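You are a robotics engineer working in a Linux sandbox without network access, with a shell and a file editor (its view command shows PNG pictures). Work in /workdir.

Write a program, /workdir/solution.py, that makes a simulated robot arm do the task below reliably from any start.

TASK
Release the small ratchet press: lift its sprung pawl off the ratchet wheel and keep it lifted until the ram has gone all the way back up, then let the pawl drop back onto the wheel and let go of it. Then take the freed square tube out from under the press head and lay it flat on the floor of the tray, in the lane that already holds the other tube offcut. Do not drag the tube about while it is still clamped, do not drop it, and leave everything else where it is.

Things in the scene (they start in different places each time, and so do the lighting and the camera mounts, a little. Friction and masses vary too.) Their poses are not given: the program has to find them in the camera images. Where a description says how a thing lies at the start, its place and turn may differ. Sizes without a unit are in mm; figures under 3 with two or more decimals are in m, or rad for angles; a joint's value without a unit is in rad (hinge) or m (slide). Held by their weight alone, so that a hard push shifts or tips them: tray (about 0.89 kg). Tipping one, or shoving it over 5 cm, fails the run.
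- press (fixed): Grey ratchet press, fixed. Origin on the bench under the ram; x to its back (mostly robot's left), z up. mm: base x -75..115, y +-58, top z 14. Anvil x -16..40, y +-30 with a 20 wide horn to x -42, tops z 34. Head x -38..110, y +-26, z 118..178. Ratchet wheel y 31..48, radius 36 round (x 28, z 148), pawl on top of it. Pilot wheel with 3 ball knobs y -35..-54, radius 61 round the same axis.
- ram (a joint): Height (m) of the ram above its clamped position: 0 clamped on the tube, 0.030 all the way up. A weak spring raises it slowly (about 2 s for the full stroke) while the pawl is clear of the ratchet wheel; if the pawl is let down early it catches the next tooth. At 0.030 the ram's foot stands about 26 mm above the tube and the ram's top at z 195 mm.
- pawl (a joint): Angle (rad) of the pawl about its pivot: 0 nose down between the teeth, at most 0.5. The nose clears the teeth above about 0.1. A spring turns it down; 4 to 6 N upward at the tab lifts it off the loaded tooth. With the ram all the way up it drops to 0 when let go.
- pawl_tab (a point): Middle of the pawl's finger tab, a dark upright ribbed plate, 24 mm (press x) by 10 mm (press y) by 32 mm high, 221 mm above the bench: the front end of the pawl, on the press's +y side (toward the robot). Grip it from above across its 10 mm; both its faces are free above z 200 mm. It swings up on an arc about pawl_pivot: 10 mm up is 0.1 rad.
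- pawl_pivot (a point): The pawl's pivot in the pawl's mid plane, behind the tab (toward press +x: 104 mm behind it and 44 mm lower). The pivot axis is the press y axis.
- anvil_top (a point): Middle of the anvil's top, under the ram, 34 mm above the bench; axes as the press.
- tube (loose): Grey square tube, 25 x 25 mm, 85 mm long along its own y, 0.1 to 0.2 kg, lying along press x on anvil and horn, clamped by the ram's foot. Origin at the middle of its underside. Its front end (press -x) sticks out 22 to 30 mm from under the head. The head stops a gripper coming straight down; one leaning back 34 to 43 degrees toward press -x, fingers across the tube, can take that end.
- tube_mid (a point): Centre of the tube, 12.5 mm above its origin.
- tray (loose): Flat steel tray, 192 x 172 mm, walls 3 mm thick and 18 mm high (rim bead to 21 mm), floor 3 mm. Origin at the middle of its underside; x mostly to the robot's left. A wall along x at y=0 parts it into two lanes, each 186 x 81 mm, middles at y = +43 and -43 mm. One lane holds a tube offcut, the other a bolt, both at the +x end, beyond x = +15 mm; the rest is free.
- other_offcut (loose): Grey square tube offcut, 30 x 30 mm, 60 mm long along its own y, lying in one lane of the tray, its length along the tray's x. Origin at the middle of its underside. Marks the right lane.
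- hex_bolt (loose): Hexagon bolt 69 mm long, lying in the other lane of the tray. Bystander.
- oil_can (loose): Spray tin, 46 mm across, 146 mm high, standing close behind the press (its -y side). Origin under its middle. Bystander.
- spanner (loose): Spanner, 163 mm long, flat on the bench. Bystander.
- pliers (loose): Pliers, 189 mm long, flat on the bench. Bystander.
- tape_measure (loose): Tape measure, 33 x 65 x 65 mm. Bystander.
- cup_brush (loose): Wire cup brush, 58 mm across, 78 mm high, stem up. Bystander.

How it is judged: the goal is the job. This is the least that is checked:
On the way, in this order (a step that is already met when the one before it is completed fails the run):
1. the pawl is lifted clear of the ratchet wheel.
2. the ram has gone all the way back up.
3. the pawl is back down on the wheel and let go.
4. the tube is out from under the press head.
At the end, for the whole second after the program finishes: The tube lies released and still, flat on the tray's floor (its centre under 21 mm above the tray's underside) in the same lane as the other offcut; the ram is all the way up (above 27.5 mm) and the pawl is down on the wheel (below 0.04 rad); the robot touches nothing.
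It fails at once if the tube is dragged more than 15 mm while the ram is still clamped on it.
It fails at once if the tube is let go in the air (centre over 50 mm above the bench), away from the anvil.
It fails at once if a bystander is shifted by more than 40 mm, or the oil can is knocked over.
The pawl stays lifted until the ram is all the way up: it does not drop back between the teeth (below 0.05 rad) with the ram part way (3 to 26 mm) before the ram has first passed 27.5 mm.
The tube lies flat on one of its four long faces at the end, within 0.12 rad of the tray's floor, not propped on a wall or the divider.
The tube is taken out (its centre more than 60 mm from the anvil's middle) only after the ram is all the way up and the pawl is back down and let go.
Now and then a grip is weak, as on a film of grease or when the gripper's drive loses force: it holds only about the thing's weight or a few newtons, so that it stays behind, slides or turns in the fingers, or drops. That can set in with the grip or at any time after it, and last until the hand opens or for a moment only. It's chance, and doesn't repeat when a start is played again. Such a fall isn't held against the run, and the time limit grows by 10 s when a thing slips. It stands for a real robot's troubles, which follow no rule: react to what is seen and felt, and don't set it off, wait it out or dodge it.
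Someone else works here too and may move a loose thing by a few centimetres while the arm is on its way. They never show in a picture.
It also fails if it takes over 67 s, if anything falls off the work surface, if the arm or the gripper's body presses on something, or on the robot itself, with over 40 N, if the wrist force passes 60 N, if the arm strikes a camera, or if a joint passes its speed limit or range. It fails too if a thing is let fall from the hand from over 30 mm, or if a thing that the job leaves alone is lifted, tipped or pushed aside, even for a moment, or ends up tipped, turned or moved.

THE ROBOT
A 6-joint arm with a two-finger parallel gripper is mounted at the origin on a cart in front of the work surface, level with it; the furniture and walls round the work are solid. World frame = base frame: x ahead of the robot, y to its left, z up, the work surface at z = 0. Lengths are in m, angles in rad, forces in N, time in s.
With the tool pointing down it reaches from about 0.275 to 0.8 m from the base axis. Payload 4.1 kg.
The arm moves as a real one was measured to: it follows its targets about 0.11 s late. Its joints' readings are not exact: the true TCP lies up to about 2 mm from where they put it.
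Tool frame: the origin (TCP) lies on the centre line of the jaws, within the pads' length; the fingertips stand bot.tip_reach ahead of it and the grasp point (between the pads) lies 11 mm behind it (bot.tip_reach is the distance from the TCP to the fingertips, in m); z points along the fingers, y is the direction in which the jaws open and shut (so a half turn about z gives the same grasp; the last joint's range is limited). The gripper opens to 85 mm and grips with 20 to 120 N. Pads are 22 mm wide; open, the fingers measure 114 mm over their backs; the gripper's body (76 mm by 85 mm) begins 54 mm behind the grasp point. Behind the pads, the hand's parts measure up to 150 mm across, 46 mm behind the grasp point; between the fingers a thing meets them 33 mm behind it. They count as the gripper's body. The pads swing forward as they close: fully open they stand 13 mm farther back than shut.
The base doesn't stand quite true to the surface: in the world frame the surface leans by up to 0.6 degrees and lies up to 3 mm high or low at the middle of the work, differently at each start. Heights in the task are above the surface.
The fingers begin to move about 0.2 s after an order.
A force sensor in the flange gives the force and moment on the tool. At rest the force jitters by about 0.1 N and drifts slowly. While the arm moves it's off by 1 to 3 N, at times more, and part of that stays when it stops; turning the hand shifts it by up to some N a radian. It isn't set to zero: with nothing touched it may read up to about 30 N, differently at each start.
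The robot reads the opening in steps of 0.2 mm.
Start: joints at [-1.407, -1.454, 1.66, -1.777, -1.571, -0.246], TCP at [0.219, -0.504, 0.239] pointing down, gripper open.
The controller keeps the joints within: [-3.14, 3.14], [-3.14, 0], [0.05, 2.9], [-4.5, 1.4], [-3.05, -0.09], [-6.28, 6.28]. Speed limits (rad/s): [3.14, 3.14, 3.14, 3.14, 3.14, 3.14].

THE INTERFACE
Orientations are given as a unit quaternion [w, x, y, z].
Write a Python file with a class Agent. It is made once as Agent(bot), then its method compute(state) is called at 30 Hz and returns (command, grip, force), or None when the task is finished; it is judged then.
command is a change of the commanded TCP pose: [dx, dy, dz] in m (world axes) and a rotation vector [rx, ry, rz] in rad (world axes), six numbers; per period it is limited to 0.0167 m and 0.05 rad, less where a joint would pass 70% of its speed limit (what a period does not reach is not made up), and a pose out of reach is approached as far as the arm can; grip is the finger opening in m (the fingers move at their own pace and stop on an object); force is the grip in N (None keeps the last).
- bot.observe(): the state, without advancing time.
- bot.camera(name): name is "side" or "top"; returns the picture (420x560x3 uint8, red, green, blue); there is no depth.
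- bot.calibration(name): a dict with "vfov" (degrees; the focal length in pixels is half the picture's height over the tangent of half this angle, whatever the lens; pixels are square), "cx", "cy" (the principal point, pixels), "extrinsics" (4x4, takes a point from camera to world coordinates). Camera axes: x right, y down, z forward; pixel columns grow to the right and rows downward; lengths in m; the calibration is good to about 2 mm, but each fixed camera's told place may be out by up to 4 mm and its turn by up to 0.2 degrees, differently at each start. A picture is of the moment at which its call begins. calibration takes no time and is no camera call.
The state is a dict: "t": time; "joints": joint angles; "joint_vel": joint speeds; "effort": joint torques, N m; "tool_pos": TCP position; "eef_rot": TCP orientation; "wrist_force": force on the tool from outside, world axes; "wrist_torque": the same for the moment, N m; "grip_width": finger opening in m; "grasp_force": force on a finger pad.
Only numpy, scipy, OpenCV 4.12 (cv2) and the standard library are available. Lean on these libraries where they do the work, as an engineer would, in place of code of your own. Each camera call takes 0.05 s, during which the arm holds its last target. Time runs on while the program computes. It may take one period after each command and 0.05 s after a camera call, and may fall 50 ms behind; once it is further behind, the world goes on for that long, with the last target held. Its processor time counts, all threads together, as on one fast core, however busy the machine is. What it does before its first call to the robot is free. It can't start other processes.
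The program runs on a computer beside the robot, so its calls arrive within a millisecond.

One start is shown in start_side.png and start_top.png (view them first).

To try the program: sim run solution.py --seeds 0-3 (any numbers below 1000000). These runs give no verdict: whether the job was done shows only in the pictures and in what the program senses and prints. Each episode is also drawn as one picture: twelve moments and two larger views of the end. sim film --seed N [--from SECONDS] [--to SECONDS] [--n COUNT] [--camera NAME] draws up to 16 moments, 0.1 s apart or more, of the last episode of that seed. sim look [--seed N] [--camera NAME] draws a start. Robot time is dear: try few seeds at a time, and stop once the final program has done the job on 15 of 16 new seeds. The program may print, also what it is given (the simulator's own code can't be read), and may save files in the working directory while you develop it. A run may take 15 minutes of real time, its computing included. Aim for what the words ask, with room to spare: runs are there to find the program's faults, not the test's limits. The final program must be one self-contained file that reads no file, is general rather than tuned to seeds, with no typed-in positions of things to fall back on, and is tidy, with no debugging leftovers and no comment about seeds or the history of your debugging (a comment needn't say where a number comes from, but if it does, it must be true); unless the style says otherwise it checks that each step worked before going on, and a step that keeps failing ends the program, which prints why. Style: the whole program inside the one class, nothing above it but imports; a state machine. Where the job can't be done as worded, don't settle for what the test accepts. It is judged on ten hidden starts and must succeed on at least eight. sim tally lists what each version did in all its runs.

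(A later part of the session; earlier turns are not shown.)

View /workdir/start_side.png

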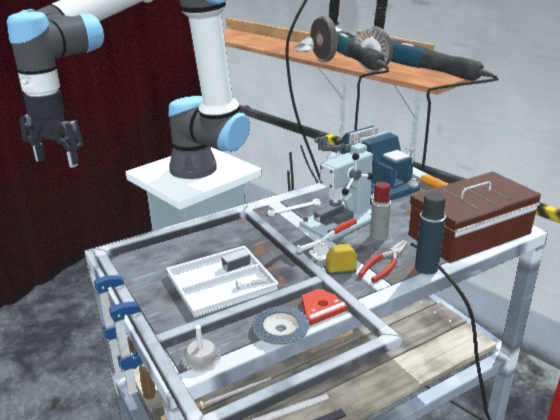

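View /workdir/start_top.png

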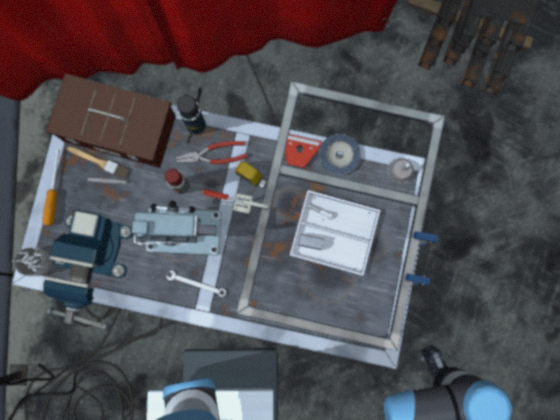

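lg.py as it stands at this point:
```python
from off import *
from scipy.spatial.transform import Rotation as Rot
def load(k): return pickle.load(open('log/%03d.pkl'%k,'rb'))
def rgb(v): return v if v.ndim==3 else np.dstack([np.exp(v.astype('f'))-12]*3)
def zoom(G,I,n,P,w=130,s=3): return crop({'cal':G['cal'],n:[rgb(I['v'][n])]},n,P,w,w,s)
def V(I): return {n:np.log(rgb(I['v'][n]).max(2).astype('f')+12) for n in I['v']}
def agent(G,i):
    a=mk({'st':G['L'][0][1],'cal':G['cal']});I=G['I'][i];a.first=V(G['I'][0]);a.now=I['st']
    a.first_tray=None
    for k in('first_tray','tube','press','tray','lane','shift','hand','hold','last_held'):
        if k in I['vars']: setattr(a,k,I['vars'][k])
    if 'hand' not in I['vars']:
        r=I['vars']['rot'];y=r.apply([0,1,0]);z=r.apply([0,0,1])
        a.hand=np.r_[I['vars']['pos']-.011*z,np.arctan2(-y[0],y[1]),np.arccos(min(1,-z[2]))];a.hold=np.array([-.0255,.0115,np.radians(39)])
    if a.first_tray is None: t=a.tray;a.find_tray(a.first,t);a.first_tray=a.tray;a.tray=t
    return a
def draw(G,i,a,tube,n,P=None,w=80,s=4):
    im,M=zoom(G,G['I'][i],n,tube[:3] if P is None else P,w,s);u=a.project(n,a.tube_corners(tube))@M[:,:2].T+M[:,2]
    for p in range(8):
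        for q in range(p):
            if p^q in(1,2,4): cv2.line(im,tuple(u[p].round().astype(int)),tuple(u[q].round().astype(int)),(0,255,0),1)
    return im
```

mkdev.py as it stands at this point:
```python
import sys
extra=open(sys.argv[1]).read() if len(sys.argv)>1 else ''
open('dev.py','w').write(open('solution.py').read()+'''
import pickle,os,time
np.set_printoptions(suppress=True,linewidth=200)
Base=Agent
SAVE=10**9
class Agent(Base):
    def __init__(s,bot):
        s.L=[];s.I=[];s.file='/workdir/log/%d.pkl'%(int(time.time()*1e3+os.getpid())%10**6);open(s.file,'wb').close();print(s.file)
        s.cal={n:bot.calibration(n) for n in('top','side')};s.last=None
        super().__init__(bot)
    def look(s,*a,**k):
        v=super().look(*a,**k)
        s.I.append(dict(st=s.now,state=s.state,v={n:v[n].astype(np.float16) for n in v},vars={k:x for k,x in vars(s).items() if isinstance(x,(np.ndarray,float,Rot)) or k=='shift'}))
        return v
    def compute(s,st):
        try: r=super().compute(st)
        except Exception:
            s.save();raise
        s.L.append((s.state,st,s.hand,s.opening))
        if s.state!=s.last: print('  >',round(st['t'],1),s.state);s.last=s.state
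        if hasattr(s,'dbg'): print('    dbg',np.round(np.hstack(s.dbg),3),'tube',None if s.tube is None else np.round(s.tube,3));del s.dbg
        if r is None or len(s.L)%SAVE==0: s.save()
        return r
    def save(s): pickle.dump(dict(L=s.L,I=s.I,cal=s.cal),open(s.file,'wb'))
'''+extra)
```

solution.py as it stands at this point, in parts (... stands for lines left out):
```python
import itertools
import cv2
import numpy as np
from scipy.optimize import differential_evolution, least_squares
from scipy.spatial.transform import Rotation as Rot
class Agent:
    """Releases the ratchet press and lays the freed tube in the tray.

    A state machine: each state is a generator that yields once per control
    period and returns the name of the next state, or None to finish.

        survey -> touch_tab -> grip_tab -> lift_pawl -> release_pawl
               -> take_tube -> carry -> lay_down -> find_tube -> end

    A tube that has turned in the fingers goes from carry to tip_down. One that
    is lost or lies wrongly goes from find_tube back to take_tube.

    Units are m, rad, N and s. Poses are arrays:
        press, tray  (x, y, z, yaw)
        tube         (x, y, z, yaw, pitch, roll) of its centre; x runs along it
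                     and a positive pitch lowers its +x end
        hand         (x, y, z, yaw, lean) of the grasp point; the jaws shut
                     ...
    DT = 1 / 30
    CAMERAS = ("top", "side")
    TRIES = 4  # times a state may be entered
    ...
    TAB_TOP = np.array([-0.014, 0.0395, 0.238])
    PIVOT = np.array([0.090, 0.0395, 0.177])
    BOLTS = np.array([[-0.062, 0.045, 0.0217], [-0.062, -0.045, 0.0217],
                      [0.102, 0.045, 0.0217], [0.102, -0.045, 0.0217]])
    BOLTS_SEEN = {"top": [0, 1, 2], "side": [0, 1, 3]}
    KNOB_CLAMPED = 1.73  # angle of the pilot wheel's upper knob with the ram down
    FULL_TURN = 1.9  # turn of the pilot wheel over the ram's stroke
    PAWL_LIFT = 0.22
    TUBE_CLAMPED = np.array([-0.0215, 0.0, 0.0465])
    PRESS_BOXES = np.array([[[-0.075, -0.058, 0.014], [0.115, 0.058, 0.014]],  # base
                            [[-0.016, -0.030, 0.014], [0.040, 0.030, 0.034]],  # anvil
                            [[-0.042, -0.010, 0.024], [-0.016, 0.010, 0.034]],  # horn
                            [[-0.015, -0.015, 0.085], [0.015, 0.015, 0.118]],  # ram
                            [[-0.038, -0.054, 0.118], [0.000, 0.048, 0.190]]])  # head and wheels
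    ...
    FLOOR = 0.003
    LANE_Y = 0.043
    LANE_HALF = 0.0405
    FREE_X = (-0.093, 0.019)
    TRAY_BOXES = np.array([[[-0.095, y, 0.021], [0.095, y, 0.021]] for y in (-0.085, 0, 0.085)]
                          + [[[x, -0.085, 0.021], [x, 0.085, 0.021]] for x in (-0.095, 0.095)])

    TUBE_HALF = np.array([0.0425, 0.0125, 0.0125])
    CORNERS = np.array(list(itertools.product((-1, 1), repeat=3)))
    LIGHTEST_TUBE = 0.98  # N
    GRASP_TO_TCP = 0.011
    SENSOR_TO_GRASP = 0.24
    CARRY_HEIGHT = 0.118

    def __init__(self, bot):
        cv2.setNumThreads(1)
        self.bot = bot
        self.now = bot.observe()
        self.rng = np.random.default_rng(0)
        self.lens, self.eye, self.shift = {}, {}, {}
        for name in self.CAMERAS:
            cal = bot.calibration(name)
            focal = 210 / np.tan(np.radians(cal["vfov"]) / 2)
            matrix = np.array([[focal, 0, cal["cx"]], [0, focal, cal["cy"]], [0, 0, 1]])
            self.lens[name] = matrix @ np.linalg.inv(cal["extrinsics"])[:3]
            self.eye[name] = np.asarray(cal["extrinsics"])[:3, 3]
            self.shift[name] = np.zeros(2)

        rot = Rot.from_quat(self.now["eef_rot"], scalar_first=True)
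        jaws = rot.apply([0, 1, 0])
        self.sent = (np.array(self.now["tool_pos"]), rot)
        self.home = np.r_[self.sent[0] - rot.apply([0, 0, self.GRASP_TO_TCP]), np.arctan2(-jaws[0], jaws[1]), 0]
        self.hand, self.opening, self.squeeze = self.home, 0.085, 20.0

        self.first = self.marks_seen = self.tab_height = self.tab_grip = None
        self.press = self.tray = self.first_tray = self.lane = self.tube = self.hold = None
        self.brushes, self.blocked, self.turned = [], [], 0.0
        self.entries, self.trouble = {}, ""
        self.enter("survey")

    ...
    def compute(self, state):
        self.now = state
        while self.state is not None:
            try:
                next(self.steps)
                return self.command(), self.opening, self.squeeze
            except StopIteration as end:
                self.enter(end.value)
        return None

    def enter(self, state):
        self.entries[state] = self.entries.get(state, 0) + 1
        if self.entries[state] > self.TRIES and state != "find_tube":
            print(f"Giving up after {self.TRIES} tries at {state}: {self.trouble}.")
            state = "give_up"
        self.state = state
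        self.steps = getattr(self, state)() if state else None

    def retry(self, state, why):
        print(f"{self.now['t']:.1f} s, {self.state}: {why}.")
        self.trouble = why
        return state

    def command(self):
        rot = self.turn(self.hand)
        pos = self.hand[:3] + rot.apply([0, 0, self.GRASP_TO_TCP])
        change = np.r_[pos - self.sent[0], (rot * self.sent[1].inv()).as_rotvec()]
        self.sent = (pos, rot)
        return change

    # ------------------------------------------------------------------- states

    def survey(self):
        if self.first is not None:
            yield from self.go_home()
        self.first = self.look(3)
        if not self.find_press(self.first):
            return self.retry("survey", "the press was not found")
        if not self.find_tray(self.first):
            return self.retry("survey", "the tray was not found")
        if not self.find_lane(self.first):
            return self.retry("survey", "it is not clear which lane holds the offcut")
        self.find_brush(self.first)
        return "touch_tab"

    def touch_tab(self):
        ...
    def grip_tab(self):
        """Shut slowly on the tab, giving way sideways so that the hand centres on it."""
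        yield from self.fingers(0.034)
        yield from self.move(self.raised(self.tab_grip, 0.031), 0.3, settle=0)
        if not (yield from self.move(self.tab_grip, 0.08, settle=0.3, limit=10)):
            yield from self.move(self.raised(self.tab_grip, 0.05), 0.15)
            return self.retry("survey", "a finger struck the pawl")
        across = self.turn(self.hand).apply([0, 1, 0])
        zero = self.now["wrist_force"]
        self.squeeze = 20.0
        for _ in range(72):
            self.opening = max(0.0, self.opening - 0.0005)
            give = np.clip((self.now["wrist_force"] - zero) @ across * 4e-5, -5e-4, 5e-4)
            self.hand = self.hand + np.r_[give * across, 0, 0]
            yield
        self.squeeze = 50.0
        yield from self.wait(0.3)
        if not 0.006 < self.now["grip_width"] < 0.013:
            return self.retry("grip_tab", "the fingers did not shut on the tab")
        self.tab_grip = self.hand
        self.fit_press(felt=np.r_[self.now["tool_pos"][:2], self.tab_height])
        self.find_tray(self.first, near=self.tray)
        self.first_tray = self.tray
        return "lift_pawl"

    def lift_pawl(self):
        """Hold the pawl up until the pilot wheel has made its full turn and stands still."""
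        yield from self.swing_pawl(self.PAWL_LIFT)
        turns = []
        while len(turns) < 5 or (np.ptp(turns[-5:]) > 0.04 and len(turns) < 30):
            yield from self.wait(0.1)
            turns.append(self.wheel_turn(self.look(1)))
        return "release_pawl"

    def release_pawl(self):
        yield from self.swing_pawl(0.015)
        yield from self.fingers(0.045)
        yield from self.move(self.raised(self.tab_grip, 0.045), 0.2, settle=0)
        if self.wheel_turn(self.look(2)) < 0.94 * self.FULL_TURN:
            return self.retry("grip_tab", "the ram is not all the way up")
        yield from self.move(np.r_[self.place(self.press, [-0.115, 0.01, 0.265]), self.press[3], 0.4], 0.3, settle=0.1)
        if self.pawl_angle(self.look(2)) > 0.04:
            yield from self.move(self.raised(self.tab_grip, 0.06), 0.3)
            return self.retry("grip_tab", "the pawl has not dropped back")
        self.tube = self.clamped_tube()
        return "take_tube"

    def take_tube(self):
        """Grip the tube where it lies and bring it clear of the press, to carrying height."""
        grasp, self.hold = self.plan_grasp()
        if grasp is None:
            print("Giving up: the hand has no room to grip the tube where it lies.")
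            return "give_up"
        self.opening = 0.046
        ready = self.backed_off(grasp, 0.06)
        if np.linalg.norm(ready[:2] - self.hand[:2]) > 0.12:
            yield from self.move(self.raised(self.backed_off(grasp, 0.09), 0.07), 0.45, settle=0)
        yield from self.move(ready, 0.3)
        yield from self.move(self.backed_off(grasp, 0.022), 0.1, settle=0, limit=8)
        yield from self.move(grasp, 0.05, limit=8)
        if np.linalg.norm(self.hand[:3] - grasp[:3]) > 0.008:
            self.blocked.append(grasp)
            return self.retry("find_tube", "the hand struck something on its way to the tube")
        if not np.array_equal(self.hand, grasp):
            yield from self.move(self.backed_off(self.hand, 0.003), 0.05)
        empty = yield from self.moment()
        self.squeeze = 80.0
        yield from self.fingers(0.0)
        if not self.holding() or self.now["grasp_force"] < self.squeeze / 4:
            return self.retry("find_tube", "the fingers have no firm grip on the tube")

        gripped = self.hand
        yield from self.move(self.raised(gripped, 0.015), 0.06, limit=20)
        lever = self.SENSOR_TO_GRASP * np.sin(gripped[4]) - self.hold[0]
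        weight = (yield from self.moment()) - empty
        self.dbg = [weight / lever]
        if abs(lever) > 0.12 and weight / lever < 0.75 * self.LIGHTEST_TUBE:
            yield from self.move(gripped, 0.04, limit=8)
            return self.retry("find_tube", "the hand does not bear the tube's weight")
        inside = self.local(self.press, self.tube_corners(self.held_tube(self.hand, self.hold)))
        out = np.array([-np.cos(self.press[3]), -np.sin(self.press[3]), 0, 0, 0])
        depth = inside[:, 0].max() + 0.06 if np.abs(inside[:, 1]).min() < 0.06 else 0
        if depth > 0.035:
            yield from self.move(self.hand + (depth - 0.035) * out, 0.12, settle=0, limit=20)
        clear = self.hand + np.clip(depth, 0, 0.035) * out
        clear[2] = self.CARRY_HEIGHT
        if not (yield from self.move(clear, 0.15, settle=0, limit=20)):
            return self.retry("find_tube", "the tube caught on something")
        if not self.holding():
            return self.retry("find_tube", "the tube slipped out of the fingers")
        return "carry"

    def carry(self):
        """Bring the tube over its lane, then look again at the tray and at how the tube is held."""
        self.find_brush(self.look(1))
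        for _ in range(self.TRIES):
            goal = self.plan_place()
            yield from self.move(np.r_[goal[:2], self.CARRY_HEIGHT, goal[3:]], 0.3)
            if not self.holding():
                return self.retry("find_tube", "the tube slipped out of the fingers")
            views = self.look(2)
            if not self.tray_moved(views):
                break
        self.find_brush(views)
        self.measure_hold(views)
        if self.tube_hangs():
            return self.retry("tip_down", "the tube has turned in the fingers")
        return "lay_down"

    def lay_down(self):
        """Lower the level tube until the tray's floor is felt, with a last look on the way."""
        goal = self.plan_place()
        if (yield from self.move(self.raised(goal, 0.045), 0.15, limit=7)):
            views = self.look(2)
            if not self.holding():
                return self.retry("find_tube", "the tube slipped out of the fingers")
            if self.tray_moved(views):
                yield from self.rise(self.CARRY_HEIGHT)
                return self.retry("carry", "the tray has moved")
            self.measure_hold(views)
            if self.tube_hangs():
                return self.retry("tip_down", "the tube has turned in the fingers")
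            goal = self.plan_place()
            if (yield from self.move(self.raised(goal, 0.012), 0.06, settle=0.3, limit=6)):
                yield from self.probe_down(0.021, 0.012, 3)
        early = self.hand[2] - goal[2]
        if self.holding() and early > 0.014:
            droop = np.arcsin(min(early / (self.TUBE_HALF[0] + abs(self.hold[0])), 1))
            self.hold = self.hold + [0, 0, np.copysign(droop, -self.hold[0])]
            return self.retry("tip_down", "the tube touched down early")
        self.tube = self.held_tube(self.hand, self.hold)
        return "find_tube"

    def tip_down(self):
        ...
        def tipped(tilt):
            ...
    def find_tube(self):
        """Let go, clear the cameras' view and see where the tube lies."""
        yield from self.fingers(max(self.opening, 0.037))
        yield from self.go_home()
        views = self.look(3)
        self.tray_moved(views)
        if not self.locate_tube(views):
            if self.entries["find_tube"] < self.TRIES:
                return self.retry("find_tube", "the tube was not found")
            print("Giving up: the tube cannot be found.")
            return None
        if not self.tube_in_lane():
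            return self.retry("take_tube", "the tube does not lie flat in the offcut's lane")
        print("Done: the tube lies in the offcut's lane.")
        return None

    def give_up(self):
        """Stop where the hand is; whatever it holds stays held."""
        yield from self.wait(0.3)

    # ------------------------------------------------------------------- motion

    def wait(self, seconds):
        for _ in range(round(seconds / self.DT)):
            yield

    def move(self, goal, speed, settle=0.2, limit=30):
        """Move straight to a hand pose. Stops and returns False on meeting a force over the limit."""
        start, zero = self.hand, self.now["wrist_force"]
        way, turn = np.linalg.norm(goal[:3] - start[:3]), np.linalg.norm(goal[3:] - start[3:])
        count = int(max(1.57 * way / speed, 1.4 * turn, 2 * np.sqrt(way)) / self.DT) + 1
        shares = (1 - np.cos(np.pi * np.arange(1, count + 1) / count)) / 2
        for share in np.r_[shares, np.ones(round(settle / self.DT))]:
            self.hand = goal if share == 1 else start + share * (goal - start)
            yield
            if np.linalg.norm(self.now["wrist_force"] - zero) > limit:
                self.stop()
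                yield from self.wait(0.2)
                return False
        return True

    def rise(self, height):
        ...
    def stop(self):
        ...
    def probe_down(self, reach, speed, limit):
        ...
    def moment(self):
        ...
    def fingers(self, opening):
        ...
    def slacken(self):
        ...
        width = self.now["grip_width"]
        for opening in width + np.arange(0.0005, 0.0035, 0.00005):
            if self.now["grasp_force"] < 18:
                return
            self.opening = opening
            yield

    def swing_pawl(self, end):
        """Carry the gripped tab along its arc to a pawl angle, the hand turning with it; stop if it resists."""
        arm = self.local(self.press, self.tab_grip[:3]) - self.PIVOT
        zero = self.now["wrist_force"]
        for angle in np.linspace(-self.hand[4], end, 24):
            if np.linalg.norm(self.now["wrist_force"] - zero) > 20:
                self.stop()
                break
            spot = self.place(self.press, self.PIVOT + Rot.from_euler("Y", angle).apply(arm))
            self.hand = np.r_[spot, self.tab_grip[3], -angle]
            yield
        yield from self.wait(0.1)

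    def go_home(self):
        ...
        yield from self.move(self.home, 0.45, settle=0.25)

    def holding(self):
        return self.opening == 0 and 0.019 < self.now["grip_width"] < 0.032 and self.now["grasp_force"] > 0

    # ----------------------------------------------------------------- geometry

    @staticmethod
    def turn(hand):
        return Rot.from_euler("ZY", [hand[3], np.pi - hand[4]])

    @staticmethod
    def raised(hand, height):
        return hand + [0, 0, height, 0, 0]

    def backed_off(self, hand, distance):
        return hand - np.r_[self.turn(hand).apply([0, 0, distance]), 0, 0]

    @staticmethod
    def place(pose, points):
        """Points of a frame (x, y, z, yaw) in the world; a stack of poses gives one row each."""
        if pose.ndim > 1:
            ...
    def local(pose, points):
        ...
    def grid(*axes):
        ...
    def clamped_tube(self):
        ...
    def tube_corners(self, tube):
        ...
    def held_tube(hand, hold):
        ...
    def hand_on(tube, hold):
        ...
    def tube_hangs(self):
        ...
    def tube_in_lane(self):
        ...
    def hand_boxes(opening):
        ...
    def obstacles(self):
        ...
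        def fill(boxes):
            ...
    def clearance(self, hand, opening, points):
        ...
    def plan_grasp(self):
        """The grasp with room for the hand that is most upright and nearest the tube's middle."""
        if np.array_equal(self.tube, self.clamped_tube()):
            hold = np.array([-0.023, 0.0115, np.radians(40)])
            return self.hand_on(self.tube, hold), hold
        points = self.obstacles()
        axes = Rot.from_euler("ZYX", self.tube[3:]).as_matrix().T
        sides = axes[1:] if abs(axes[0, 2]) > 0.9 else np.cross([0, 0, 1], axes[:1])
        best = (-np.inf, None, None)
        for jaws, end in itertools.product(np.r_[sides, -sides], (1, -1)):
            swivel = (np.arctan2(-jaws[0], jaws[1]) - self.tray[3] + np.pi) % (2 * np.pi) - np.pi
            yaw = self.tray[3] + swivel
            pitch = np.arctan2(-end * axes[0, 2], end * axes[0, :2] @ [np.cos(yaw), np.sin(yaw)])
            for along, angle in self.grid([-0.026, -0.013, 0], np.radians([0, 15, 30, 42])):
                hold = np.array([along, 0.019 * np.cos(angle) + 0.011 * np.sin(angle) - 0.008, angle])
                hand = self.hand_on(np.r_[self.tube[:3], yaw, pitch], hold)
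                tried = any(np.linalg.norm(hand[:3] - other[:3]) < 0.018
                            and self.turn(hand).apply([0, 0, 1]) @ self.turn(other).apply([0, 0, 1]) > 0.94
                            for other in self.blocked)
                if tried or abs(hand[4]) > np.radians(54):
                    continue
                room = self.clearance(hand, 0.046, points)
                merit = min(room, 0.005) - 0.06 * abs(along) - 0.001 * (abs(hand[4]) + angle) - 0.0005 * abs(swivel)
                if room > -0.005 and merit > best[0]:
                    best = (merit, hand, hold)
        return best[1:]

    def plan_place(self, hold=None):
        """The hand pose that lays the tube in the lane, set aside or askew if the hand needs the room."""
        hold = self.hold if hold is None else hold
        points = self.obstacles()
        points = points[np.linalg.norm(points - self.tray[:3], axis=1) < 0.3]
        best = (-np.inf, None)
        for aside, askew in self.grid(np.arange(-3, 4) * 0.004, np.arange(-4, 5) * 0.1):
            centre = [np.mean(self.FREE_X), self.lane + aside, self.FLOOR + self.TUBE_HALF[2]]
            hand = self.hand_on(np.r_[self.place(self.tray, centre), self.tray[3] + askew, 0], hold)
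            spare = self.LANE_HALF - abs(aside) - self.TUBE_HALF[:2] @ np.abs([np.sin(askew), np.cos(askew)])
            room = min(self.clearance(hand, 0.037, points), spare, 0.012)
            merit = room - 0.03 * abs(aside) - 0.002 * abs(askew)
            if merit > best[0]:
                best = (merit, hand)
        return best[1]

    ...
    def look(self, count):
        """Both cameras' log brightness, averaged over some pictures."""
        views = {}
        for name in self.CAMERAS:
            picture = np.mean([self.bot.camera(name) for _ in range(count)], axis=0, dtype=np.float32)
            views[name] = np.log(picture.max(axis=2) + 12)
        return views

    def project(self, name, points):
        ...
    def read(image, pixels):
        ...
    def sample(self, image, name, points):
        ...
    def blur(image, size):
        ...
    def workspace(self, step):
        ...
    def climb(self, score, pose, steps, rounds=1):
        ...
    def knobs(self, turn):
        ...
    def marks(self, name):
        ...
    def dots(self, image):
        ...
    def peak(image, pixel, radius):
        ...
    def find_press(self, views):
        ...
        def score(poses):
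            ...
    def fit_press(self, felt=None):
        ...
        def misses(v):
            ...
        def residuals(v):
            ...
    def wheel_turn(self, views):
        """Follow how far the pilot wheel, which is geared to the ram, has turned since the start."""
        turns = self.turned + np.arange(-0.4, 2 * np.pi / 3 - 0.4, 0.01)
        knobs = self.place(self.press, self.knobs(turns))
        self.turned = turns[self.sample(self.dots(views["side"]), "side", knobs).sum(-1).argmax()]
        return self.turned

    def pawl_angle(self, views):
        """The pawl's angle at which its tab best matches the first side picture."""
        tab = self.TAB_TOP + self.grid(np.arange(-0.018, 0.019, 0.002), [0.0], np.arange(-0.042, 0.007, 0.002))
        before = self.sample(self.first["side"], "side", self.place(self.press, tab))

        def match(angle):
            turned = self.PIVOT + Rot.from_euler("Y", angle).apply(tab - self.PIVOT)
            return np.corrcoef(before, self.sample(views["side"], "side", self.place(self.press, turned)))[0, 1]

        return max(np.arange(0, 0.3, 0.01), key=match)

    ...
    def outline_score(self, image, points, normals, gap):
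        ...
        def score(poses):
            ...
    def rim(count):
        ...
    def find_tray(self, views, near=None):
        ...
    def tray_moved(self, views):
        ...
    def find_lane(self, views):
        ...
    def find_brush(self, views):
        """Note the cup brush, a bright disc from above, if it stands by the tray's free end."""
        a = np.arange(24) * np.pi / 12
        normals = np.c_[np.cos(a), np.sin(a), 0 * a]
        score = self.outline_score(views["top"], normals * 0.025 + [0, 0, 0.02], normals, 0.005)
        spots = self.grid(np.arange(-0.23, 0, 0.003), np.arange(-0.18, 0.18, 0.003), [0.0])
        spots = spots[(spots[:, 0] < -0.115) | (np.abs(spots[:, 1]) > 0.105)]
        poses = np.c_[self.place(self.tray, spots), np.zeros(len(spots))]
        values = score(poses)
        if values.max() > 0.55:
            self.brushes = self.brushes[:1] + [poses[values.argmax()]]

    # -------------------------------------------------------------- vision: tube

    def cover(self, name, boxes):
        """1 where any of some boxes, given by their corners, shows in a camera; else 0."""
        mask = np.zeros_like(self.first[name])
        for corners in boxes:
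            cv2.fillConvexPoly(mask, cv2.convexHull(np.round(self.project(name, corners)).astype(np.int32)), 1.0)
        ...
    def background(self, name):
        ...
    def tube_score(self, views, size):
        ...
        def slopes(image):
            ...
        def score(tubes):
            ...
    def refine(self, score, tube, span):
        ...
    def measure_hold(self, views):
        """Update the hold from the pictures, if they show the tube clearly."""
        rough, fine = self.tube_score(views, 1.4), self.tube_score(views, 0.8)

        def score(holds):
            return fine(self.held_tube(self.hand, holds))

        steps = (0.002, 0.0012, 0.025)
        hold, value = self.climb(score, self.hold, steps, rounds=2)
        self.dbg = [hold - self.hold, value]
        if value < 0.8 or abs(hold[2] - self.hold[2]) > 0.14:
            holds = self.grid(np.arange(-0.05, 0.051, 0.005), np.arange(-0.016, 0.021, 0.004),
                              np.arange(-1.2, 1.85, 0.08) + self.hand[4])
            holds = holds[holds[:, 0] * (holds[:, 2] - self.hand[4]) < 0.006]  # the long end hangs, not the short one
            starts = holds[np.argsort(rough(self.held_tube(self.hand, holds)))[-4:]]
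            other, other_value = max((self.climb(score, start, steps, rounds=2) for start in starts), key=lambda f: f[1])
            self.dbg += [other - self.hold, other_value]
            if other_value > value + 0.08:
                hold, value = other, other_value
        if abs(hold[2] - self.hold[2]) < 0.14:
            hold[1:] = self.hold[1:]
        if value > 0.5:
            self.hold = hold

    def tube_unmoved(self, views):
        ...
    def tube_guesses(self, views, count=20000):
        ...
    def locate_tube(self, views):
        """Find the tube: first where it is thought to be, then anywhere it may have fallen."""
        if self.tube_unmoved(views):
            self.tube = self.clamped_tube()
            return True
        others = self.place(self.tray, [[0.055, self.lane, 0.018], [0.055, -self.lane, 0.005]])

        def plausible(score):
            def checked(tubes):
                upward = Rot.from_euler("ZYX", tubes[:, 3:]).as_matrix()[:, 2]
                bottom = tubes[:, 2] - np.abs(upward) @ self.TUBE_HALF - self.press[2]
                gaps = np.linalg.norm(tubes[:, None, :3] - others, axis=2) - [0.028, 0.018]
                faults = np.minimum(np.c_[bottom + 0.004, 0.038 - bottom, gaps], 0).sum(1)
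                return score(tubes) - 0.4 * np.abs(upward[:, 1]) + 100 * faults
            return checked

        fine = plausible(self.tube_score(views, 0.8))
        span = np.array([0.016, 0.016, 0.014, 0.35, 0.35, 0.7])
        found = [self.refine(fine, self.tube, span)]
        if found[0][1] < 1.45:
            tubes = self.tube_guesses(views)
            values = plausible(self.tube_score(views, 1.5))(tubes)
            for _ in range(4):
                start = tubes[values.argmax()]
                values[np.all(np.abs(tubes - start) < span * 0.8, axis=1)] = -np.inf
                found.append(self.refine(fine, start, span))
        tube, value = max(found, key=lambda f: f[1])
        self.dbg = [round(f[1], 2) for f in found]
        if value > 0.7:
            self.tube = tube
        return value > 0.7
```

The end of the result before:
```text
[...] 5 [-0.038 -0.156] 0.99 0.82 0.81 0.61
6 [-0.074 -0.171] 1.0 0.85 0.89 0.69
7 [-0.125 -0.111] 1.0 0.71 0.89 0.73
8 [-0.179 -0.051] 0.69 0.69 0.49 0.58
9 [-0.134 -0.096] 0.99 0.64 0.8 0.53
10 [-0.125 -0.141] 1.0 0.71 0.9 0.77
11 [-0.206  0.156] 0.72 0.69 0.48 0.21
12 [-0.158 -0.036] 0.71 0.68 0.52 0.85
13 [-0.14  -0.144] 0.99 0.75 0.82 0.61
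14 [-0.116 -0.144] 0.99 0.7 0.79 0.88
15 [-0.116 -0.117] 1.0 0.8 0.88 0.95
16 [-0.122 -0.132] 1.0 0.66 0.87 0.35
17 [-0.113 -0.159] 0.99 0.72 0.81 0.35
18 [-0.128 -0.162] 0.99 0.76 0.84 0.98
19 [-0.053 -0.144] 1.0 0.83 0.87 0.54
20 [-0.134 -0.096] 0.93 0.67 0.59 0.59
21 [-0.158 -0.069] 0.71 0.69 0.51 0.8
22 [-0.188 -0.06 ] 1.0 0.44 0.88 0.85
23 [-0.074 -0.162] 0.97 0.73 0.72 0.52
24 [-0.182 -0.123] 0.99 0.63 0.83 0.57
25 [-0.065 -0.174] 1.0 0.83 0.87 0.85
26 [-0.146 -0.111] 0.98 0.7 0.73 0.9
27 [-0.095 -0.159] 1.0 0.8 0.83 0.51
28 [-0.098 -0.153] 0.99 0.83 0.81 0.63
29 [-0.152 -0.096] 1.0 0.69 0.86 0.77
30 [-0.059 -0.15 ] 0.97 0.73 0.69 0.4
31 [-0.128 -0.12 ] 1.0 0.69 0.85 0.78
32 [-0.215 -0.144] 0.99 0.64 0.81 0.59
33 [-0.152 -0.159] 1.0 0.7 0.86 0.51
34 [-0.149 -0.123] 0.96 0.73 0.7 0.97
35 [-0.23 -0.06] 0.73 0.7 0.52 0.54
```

```bash
cd /workdir; sim look --seed 111 --camera top; python3 - <<'E'
from lg import *
A=[]
for d in D:
    a=mk(d);v={n:np.log(x.max(2)+12) for n,x in views(d).items()};a.find_press(v);a.find_tray(v);A.append((a,views(d)['top']))
im=cv2.imread(sorted(glob.glob('pics/look*'),key=lambda f:__import__('os').path.getmtime(f))[-1])[...,::-1].astype('f');print(im.shape)
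a=agent(load(631515),-1);print(np.corrcoef(np.log(im.max(2)+12).ravel(),a.first['top'].ravel())[0,1] if im.shape[:2]==(420,560) else '');A.append((a,im))
for j,(s,im) in enumerate(A):
    t=np.arange(24)*np.pi/12;N=np.c_[np.cos(t),np.sin(t),0*t]
    spots=s.grid(np.arange(-.23,0,.003),np.arange(-.18,.18,.003),[0.]);spots=spots[(spots[:,0]<-.115)|(abs(spots[:,1])>.105)]
    poses=np.c_[s.place(s.tray,spots),np.zeros(len(spots))];L=np.log(im+12);o=[]
    for k in(0,2,4):
        g=s.blur(L[...,0]+k*(L[...,0]-L[...,2]),.6)
        P=N*.025+[0,0,.02];d=s.sample(g,'top',s.place(poses,P-.005*N))-s.sample(g,'top',s.place(poses,P+.005*N))
        disc=np.tanh(d/.4).mean(1);i=disc.argmax();far=np.linalg.norm(spots-spots[i],axis=1)>.03
        o+=[spots[i,:2],round(float(disc[i]),2),round(float(disc[far].max()),2),'|']
    print(j,*o)
E
```

```text
picture: /workdir/pics/look_2.png
(420, 560, 3)
0.9988218495191946
0 [-0.227  0.144] 0.66 0.57 | [-0.227  0.144] 0.69 0.58 | [-0.227  0.144] 0.72 0.59 |
1 [-0.164 -0.129] 0.82 0.53 | [-0.164 -0.132] 0.88 0.54 | [-0.164 -0.132] 0.92 0.55 |
2 [-0.206 -0.066] 0.55 0.5 | [-0.206 -0.066] 0.57 0.51 | [-0.206 -0.066] 0.59 0.51 |
3 [-0.128 -0.093] 0.75 0.57 | [-0.128 -0.093] 0.81 0.6 | [-0.128 -0.093] 0.86 0.61 |
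4 [-0.068 -0.147] 0.87 0.69 | [-0.068 -0.147] 0.91 0.69 | [-0.068 -0.147] 0.94 0.69 |
5 [-0.038 -0.159] 0.83 0.67 | [-0.038 -0.159] 0.89 0.63 | [-0.038 -0.159] 0.93 0.63 |
6 [-0.077 -0.174] 0.87 0.6 | [-0.077 -0.174] 0.93 0.63 | [-0.077 -0.174] 0.96 0.65 |
7 [-0.125 -0.111] 0.88 0.55 | [-0.125 -0.111] 0.92 0.56 | [-0.125 -0.111] 0.95 0.57 |
8 [-0.179 -0.048] 0.55 0.47 | [-0.179 -0.048] 0.57 0.47 | [-0.179 -0.051] 0.58 0.55 |
9 [-0.134 -0.099] 0.8 0.51 | [-0.134 -0.099] 0.86 0.53 | [-0.137 -0.099] 0.91 0.53 |
10 [-0.125 -0.141] 0.89 0.57 | [-0.125 -0.141] 0.93 0.59 | [-0.125 -0.141] 0.95 0.61 |
11 [-0.179 -0.144] 0.53 0.49 | [-0.179 -0.144] 0.57 0.48 | [-0.179 -0.144] 0.58 0.5 |
12 [-0.158 -0.042] 0.57 0.52 | [-0.158 -0.042] 0.59 0.53 | [-0.158 -0.042] 0.6 0.53 |
13 [-0.143 -0.144] 0.81 0.55 | [-0.143 -0.144] 0.87 0.58 | [-0.143 -0.144] 0.92 0.6 |
14 [-0.116 -0.147] 0.8 0.53 | [-0.119 -0.147] 0.87 0.56 | [-0.119 -0.147] 0.92 0.58 |
15 [-0.119 -0.117] 0.87 0.58 | [-0.119 -0.117] 0.92 0.6 | [-0.119 -0.12 ] 0.94 0.62 |
16 [-0.125 -0.135] 0.86 0.51 | [-0.125 -0.135] 0.92 0.57 | [-0.125 -0.135] 0.95 0.61 |
17 [-0.113 -0.159] 0.79 0.55 | [-0.113 -0.159] 0.85 0.57 | [-0.113 -0.159] 0.9 0.58 |
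18 [-0.128 -0.162] 0.82 0.52 | [-0.128 -0.162] 0.89 0.54 | [-0.128 -0.162] 0.93 0.55 |
19 [-0.053 -0.144] 0.86 0.56 | [-0.053 -0.144] 0.91 0.6 | [-0.053 -0.144] 0.94 0.63 |
20 [-0.134 -0.096] 0.62 0.49 | [-0.134 -0.096] 0.73 0.5 | [-0.134 -0.099] 0.81 0.51 |
21 [-0.158 -0.069] 0.55 0.51 | [-0.158 -0.069] 0.58 0.55 | [-0.158 -0.072] 0.6 0.57 |
22 [-0.191 -0.06 ] 0.86 0.31 | [-0.191 -0.063] 0.91 0.33 | [-0.191 -0.063] 0.94 0.38 |
23 [-0.074 -0.162] 0.7 0.59 | [-0.074 -0.162] 0.75 0.62 | [-0.074 -0.162] 0.79 0.63 |
24 [-0.23 -0.06] 0.54 0.53 | [-0.215  0.006] 0.57 0.55 | [-0.14  -0.069] 0.62 0.59 |
```

```bash
cd /workdir; python3 - <<'E'
from lg import *
A=[]
for d in D:
    a=mk(d);v={n:np.log(x.max(2)+12) for n,x in views(d).items()};a.find_press(v);a.find_tray(v);A.append((a,views(d)['top']))
im=cv2.imread('pics/look_2.png')[...,::-1].astype('f')
a=agent(load(631515),-1);A.append((a,im))
for j,(s,im) in enumerate(A):
    t=np.arange(24)*np.pi/12;N=np.c_[np.cos(t),np.sin(t),0*t]
    spots=s.grid(np.arange(-.23,0,.003),np.arange(-.18,.18,.003),[0.]);spots=spots[(spots[:,0]<-.115)|(abs(spots[:,1])>.105)]
    poses=np.c_[s.place(s.tray,spots),np.zeros(len(spots))];L=np.log(im+12);o=[]
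    for k,sc in((0,.06),(.15,.1),(.25,.15)):
        g=s.blur(k*L[...,0]+(L[...,0]-L[...,2]),1)
        P=N*.026+[0,0,.02];d=s.sample(g,'top',s.place(poses,P-.007*N))-s.sample(g,'top',s.place(poses,P+.007*N))
        e=np.tanh(d/sc);disc=e.mean(1)-e.std(1);i=disc.argmax();far=np.linalg.norm(spots-spots[i],axis=1)>.03
        o+=[spots[i,:2],round(float(disc[i]),2),round(float(disc[far].max()),2),'|']
    print(j,*o)
E
```

```text
0 [-0.044 -0.18 ] 0.35 0.21 | [-0.227  0.144] 0.46 0.28 | [-0.227  0.144] 0.46 0.2 |
1 [-0.17  -0.135] 0.47 0.23 | [-0.164 -0.129] 0.81 0.1 | [-0.164 -0.132] 0.8 0.13 |
2 [-0.203 -0.03 ] 0.06 0.05 | [-0.206 -0.069] 0.18 0.09 | [-0.206 -0.066] 0.18 0.11 |
3 [-0.128 -0.093] 0.47 0.07 | [-0.125 -0.096] 0.73 0.19 | [-0.125 -0.096] 0.68 0.21 |
4 [-0.071 -0.156] 0.49 0.23 | [-0.068 -0.15 ] 0.83 0.28 | [-0.068 -0.15 ] 0.83 0.31 |
5 [-0.038 -0.165] 0.55 0.14 | [-0.038 -0.162] 0.83 0.27 | [-0.038 -0.159] 0.81 0.29 |
6 [-0.074 -0.174] 0.59 0.09 | [-0.077 -0.174] 0.89 0.32 | [-0.077 -0.174] 0.86 0.32 |
7 [-0.125 -0.111] 0.63 0.26 | [-0.125 -0.114] 0.87 0.18 | [-0.125 -0.111] 0.84 0.21 |
8 [-0.188 -0.111] 0.17 0.14 | [-0.203  0.072] 0.18 0.14 | [-0.203  0.072] 0.18 0.15 |
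9 [-0.134 -0.096] 0.62 0.15 | [-0.137 -0.099] 0.82 0.17 | [-0.137 -0.099] 0.79 0.14 |
10 [-0.122 -0.141] 0.6 0.2 | [-0.125 -0.141] 0.87 0.18 | [-0.128 -0.141] 0.85 0.19 |
11 [-0.071 -0.18 ] 0.37 0.08 | [-0.074 -0.18 ] 0.21 0.17 | [-0.179 -0.144] 0.17 0.16 |
12 [-0.197 -0.153] 0.08 0.07 | [-0.161 -0.045] 0.18 0.17 | [-0.158 -0.042] 0.2 0.16 |
13 [-0.14  -0.144] 0.67 0.12 | [-0.143 -0.144] 0.84 0.23 | [-0.143 -0.144] 0.8 0.21 |
14 [-0.122 -0.15 ] 0.55 0.15 | [-0.119 -0.15 ] 0.82 0.18 | [-0.119 -0.147] 0.8 0.17 |
15 [-0.122 -0.129] 0.45 0.26 | [-0.119 -0.12 ] 0.83 0.32 | [-0.119 -0.12 ] 0.82 0.34 |
16 [-0.122 -0.132] 0.55 0.06 | [-0.125 -0.135] 0.86 0.22 | [-0.125 -0.135] 0.84 0.18 |
17 [-0.113 -0.159] 0.69 0.13 | [-0.113 -0.159] 0.82 0.15 | [-0.113 -0.159] 0.78 0.16 |
18 [-0.128 -0.159] 0.64 0.2 | [-0.131 -0.162] 0.85 0.15 | [-0.131 -0.162] 0.82 0.17 |
19 [-0.053 -0.144] 0.6 0.13 | [-0.053 -0.147] 0.85 0.35 | [-0.056 -0.147] 0.83 0.36 |
20 [-0.131 -0.099] 0.52 0.27 | [-0.134 -0.099] 0.67 0.12 | [-0.134 -0.099] 0.63 0.14 |
21 [-0.089 -0.18 ] 0.18 0.09 | [-0.197  0.048] 0.2 0.19 | [-0.221  0.177] 0.2 0.19 |
22 [-0.188 -0.06 ] 0.59 0.07 | [-0.191 -0.063] 0.85 0.05 | [-0.191 -0.063] 0.84 0.04 |
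23 [-0.08  -0.168] 0.45 0.27 | [-0.074 -0.159] 0.67 0.2 | [-0.071 -0.162] 0.64 0.21 |
24 [-0.137 -0.075] 0.59 0.25 | [-0.137 -0.072] 0.55 0.18 | [-0.137 -0.069] 0.49 0.17 |
```

```bash
cd /workdir; python3 - <<'E'
import re
s=open('solution.py').read()
def rep(a,b):
    global s
    assert a in s,a
    s=s.replace(a,b)
def between(a,b,new):
    global s
    i=s.index(a);j=s.index(b,i) if b else len(s);s=s[:i]+new+s[j:]
s=re.sub(r'.*self\.dbg.*\n','',s)
rep('''        """Both cameras' log brightness, averaged over some pictures."""
''','''        """Both cameras' log brightness, averaged over some pictures, and the top view's warmth of colour."""
''')
rep('''            views[name] = np.log(picture.max(axis=2) + 12)
''','''            views[name] = np.log(picture.max(axis=2) + 12)
            if name == "top":
                views["warmth"] = 1.15 * np.log(picture[..., 0] + 12) - np.log(picture[..., 2] + 12)
''')
between('        """Note the cup brush',"    # -------------------------------------------------------------- vision: tube",'''        """Note the cup brush, a warm-coloured disc from above, if it stands by the tray's free end."""
        spots = self.grid(np.arange(-0.23, 0, 0.003), np.arange(-0.18, 0.18, 0.003), [0.0])
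        spots = spots[(spots[:, 0] < -0.115) | (np.abs(spots[:, 1]) > 0.105)]
        poses = np.c_[self.place(self.tray, spots), np.zeros(len(spots))]
        a = np.arange(24) * np.pi / 12
        ring, warmth = np.c_[np.cos(a), np.sin(a), 0 * a], self.blur(views["warmth"], 1)
        inner, outer = (self.sample(warmth, "top", self.place(poses, ring * r + [0, 0, 0.02])) for r in (0.019, 0.033))
        steps = np.tanh((inner - outer) / 0.1)
        values = steps.mean(1) - steps.std(1)
        if values.max() > 0.4:
            self.brushes = self.brushes[:1] + [poses[values.argmax()]]

''')
rep("        self.find_brush(views)\n        self.measure_hold","        self.measure_hold")
rep("steps = (0.002, 0.0012, 0.025)","steps = (0.002, 0.0015, 0.04)")
rep("abs(hold[2] - self.hold[2]) > 0.14","abs(hold[2] - self.hold[2]) > 0.12");rep("abs(hold[2] - self.hold[2]) < 0.14","abs(hold[2] - self.hold[2]) < 0.12")
rep("early > 0.014","early > 0.009")
rep("self.raised(goal, 0.045), 0.15, limit=7","self.raised(goal, 0.045), 0.1, limit=7")
rep("self.raised(goal, 0.012), 0.06, settle=0.3, limit=6","self.raised(goal, 0.014), 0.06, settle=0.3, limit=6");rep("probe_down(0.021, 0.012, 3)","probe_down(0.023, 0.012, 3)")
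rep(''' and self.now["grasp_force"] > 0\n''','\n')
# pawl
rep("self.squeeze = 50.0","self.squeeze = 40.0")
rep('''            turns.append(self.wheel_turn(self.look(1)))
        return "release_pawl"
''','''            turns.append(self.wheel_turn(self.look(1)))
        if not self.ram_is_up():
            yield from self.fingers(0.034)
            return self.retry("grip_tab", "the ram has not gone all the way up")
        return "release_pawl"
''')
rep('''    def release_pawl(self):
        yield from self.swing_pawl(0.015)''','''    def release_pawl(self):
        """Let the pawl back down, let go, and see that it is down and the ram still up."""
        yield from self.swing_pawl(0.015, 1.3)''')
rep("self.swing_pawl(self.PAWL_LIFT)","self.swing_pawl(self.PAWL_LIFT, 0.8)");rep("swing_pawl(self, end)","swing_pawl(self, end, seconds)");rep("end, 24)","end, round(seconds / self.DT))")
rep('''zero) > 20:
                self.stop()
                break''','''zero) > 24:
                self.stop()
                break''')
between('''        if self.wheel_turn(self.look(2)) < 0.94''','''        self.tube = self.clamped_tube()
        return "take_tube"''','''        yield from self.move(np.r_[self.place(self.press, [-0.115, 0.01, 0.265]), self.press[3], 0.4], 0.3, settle=0.1)
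        views = self.look(2)
        self.wheel_turn(views)
        if self.pawl_angle(views) > 0.04 or not self.ram_is_up():
            yield from self.move(self.raised(self.tab_grip, 0.06), 0.3)
            return self.retry("grip_tab", "the pawl is not down with the ram up")
''')
rep('''    def pawl_angle''','''    def ram_is_up(self):
        return self.turned > 0.94 * self.FULL_TURN

    def pawl_angle''')
# grip / lift as two states
between('''    def take_tube(self):''','''    def carry(self):''','''    def grip_tube(self):
        """Grip the tube where it lies."""
        grasp, self.hold = self.plan_grasp()
        if grasp is None:
            return self.give_up("the hand has no room to grip the tube where it lies")
        self.opening = self.GRASP_OPENING
        ready = self.backed_off(grasp, 0.06)
        if np.linalg.norm(ready[:2] - self.hand[:2]) > 0.12:
            yield from self.move(self.raised(self.backed_off(grasp, 0.09), 0.07), 0.45, settle=0)
        yield from self.move(ready, 0.3)
        reached = ((yield from self.move(self.backed_off(grasp, 0.022), 0.1, settle=0, limit=8))
                   and (yield from self.move(grasp, 0.05, limit=8)))
        if not reached:
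            if np.linalg.norm(self.hand[:3] - grasp[:3]) > 0.008:
                self.blocked.append(grasp)
                return self.retry("find_tube", "the hand met something on its way to the tube")
            yield from self.move(self.backed_off(self.hand, 0.003), 0.05)
        self.empty_moment = yield from self.moment()
        self.squeeze = 80.0
        yield from self.fingers(0.0)
        if not self.holding():
            return self.retry("find_tube", "the fingers did not shut on the tube")
        if self.now["grasp_force"] < self.squeeze / 4:
            yield from self.fingers(self.GRASP_OPENING)
            return self.retry("grip_tube", "the grip is weak")
        return "lift_tube"

    def lift_tube(self):
        """Lift the tube a little, feel its weight, draw it from under the head and raise it to carrying height."""
        gripped, lifted = self.hand, self.raised(self.hand, 0.015)
        free = yield from self.move(lifted, 0.06, limit=20)
        load = (yield from self.moment()) - self.empty_moment
        lever = self.SENSOR_TO_GRASP * np.sin(gripped[4]) - self.hold[0]
        light = abs(lever) > 0.12 and load / lever < 0.75 * self.LIGHTEST_TUBE
        if self.holding() and (light or self.now["grasp_force"] < self.squeeze / 4):
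            yield from self.move(gripped, 0.04, limit=8)
            yield from self.fingers(self.GRASP_OPENING)
            return self.retry("grip_tube", "the hand does not bear the tube firmly")

        corners = self.local(self.press, self.tube_corners(self.held_tube(lifted, self.hold)))
        depth = corners[:, 0].max() + 0.06 if np.abs(corners[:, 1]).min() < 0.06 else 0
        out = np.array([-np.cos(self.press[3]), -np.sin(self.press[3]), 0, 0, 0])
        drawn, clear = lifted + max(depth - 0.035, 0) * out, lifted + max(depth, 0) * out
        clear[2] = self.CARRY_HEIGHT
        free = (free and (yield from self.move(drawn, 0.12, settle=0, limit=20))
                and (yield from self.move(clear, 0.15, settle=0, limit=20)))
        if not self.holding():
            return self.retry("find_tube", "the tube slipped out of the fingers")
        if not free:
            if (yield from self.move(lifted, 0.06, limit=25)):
                yield from self.move(gripped, 0.04, limit=8)
            return self.retry("find_tube", "the tube caught on something")
        return "carry"

''')
s=s.replace('"take_tube"','"grip_tube"')
rep("-> take_tube -> carry","-> grip_tube -> lift_tube -> carry");rep("back to take_tube","back to grip_tube")
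rep("self.clearance(hand, 0.046, points)","self.clearance(hand, self.GRASP_OPENING, points)")
rep("self.clearance(hand, 0.037, points)","self.clearance(hand, self.RELEASE_OPENING, points)");rep("max(self.opening, 0.037)","max(self.opening, self.RELEASE_OPENING)")
rep("    CARRY_HEIGHT = 0.118\n","    GRASP_OPENING = 0.046\n    RELEASE_OPENING = 0.037\n    CARRY_HEIGHT = 0.118\n    CRASH_FORCE = 30\n\n    class Crash(Exception):\n        \"\"\"The hand met something on a way that was thought to be free.\"\"\"\n")
rep("self.tube = self.hold = None","self.tube = self.hold = self.empty_moment = None")
rep('''                self.enter(end.value)
''','''                self.enter(end.value)
            except self.Crash:
                self.enter(self.give_up(f"the hand struck something in {self.state}"))
''')
between('''        if self.entries[state] > self.TRIES''','''        self.state = state''','''        if self.entries[state] > self.TRIES:
            state = self.give_up(f"{self.TRIES} tries at {state} were not enough; at the last, {self.trouble}")
''')
rep("TRIES = 4","TRIES = 5")
rep('''    def command(self):''','''    @staticmethod
    def give_up(why):
        print(f"Giving up: {why}.")
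        return "halt"

    def command(self):''')
between('''            if self.entries["find_tube"] <''','''        if not self.tube_in_lane''','''            return self.retry("find_tube", "the tube was not found")
''')
rep('''    def give_up(self):
        """Stop where''','''    def halt(self):
        """Stay where''')
between('''    def move(self''','''    def rise''','''    def move(self, goal, speed, settle=0.2, limit=None):
        """Move straight to a hand pose. With a force limit, stop and return False on meeting it."""
        start, zero = self.hand, self.now["wrist_force"]
        way, turn = np.linalg.norm(goal[:3] - start[:3]), np.linalg.norm(goal[3:] - start[3:])
        count = int(max(1.57 * way / speed, 1.4 * turn, 2 * np.sqrt(way)) / self.DT) + 1
        shares = (1 - np.cos(np.pi * np.arange(1, count + 1) / count)) / 2
        for share in np.r_[shares, np.ones(round(settle / self.DT))]:
            self.hand = start + share * (goal - start)
            yield
            if np.linalg.norm(self.now["wrist_force"] - zero) > (limit or self.CRASH_FORCE):
                self.stop()
                yield from self.wait(0.2)
                if limit is None:
                    raise self.Crash
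                return False
        return True

''')
rep("    def survey(self):\n","    def survey(self):\n        \"\"\"Find press, tray, lane and brush, with the arm out of the way.\"\"\"\n")
open('solution.py','w').write(s)
E
cat > i5.txt <<'E'
SAVE=150
Logged=Agent
class Agent(Logged):
    t0=None;t1=None
    def compute(s,st):
        r=super().compute(st)
        if r is None: return r
        if PAWL and s.t0 is None and s.state=='lift_pawl' and s.hand[4]<-.02: s.t0=st['t']
        if s.t0 and st['t']-s.t0<.5: return r[0],.0112,r[2]
        if s.t1 is None and s.state==ST and TRIG(s,st): s.t1=st['t'];print('INJECT',st['t'])
        if s.t1 and s.entries.get('find_tube',0)==0 and s.entries['grip_tube']==1: return r[0],.036,r[2]
        return r
E
(cat i5.txt; echo "PAWL=True;ST='grip_tube';TRIG=lambda s,st:s.opening==0") > i6.txt
(cat i5.txt; echo "PAWL=False;ST='lift_tube';TRIG=lambda s,st:s.hand[2]-s.tube[2]>.026") > i7.txt
sed -i "s/^def V(I).*/def V(I): return {n:I['v'][n].astype('f') if I['v'][n].ndim==2 else np.log(I['v'][n].max(2).astype('f')+12) for n in I['v']}/" lg.py
python3 mkdev.py i6.txt; sim run dev.py --seeds 20-20;  python3 mkdev.py i7.txt; sim run dev.py --seeds 21-22 | grep -v 'tab\|pawl'
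python3 - <<'E'
from lg import *
import re
rng=np.random.default_rng(0)
for k in re.findall(r'log/(\d+)',open('o.txt').read())+['38693','212408','212507']:
    G=load(int(k));I=G['I'];e=[]
    for i in [i for i in range(len(I)) if I[i]['state'] in('carry','lay_down')][-2:]:
        a=agent(G,i);T=a.first_tray
        for _ in range(3):
            a.tray=T+rng.uniform(-1,1,4)*[.04,.04,0,.25];a.tray_moved(V(I[i]));e.append(np.linalg.norm(a.tray[:2]-T[:2])*1e3)
    print(k,np.round(e,1))
E
```

```text
seed 20: ran (47.77 s, 0.83 s of it while the program computed)
  peaks (forces smoothed over 0.04 s; joint_speed as a share of its limit): {'wrist_N': 11.64, 'joint_speed': 0.44}
  printed:
    /workdir/log/985969.pkl
      > 0.0 touch_tab
      > 5.6 grip_tab
      > 9.9 lift_pawl
    12.3 s, lift_pawl: the ram has not gone all the way up.
      > 12.3 grip_tab
      > 16.7 lift_pawl
      > 19.7 release_pawl
      > 23.1 grip_tube
    INJECT 25.9917
    26.4 s, grip_tube: the fingers did not shut on the tube.
      > 26.4 find_tube
    30.2 s, find_tube: the tube does not lie flat in the offcut's lane.
      > 30.2 grip_tube
      > 35.4 lift_tube
      > 37.5 carry
      > 39.5 lay_down
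      > 43.0 find_tube
    Done: the tube lies in the offcut's lane.
      > 46.0 None
seed 20 drawn, picture: /workdir/pics/film_61_20.png
1 run
seed 21: ran (43.42 s, 1.62 s of it while the program computed)
  peaks (forces smoothed over 0.04 s; joint_speed as a share of its limit): {'wrist_N': 10.48, 'joint_speed': 0.44}
  printed:
    /workdir/log/145954.pkl
      > 16.2 grip_tube
      > 19.6 lift_tube
    INJECT 19.9833
    21.6 s, lift_tube: the tube slipped out of the fingers.
      > 21.6 find_tube
    24.7 s, find_tube: the tube does not lie flat in the offcut's lane.
      > 24.7 grip_tube
      > 31.0 lift_tube
      > 33.0 carry
      > 35.2 lay_down
      > 38.3 find_tube
    Done: the tube lies in the offcut's lane.
      > 41.7 None
seed 22: ran (43.72 s, 1.38 s of it while the program computed)
  peaks (forces smoothed over 0.04 s; joint_speed as a share of its limit): {'wrist_N': 10.93, 'joint_speed': 0.43}
  printed:
    /workdir/log/146584.pkl
      > 16.7 grip_tube
      > 20.1 lift_tube
    INJECT 20.4583
    22.2 s, lift_tube: the tube slipped out of the fingers.
      > 22.2 find_tube
    25.3 s, find_tube: the tube does not lie flat in the offcut's lane.
      > 25.3 grip_tube
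      > 31.6 lift_tube
      > 33.7 carry
      > 35.4 lay_down
      > 38.8 find_tube
    Done: the tube lies in the offcut's lane.
      > 42.1 None
seed 21 drawn, picture: /workdir/pics/film_63_21.png
seed 22 drawn, picture: /workdir/pics/film_63_22.png
2 run
220260 [1.3 1.5 1.1 1.7 1.8 1.6]
220352 [0.8 0.9 0.9 0.6 1.7 0.8]
220311 [0.7 0.9 0.7 1.3 1.2 1.1]
220208 [1.  0.9 1.  0.2 0.4 0.6]
366722 [1.3 1.  1.3 0.7 0.7 0.7]
381428 [1.2 1.2 1.2 0.7 0.8 0.6]
385191 [0.8 0.8 0.8 0.8 0.6 0.7]
487974 [0.9 1.1 1.1 1.8 2.  1.5]
509330 [0.9 1.  0.8 0.6 0.5 0.5]
547708 [5.5 5.7 5.3 5.8 5.8 5.8]
610269 [1.  1.2 1.2 1.1 1.4 1.4]
631515 [1.4 1.4 1.3 1.  1.  1. ]
38693 [2.3 2.5 2.5 2.5 2.6 2.6]
212408 [2.3 2.1 2.2 2.7 2.6 3. ]
212507 [8.5 8.6 2.  2.9 3.1 2.7]
```

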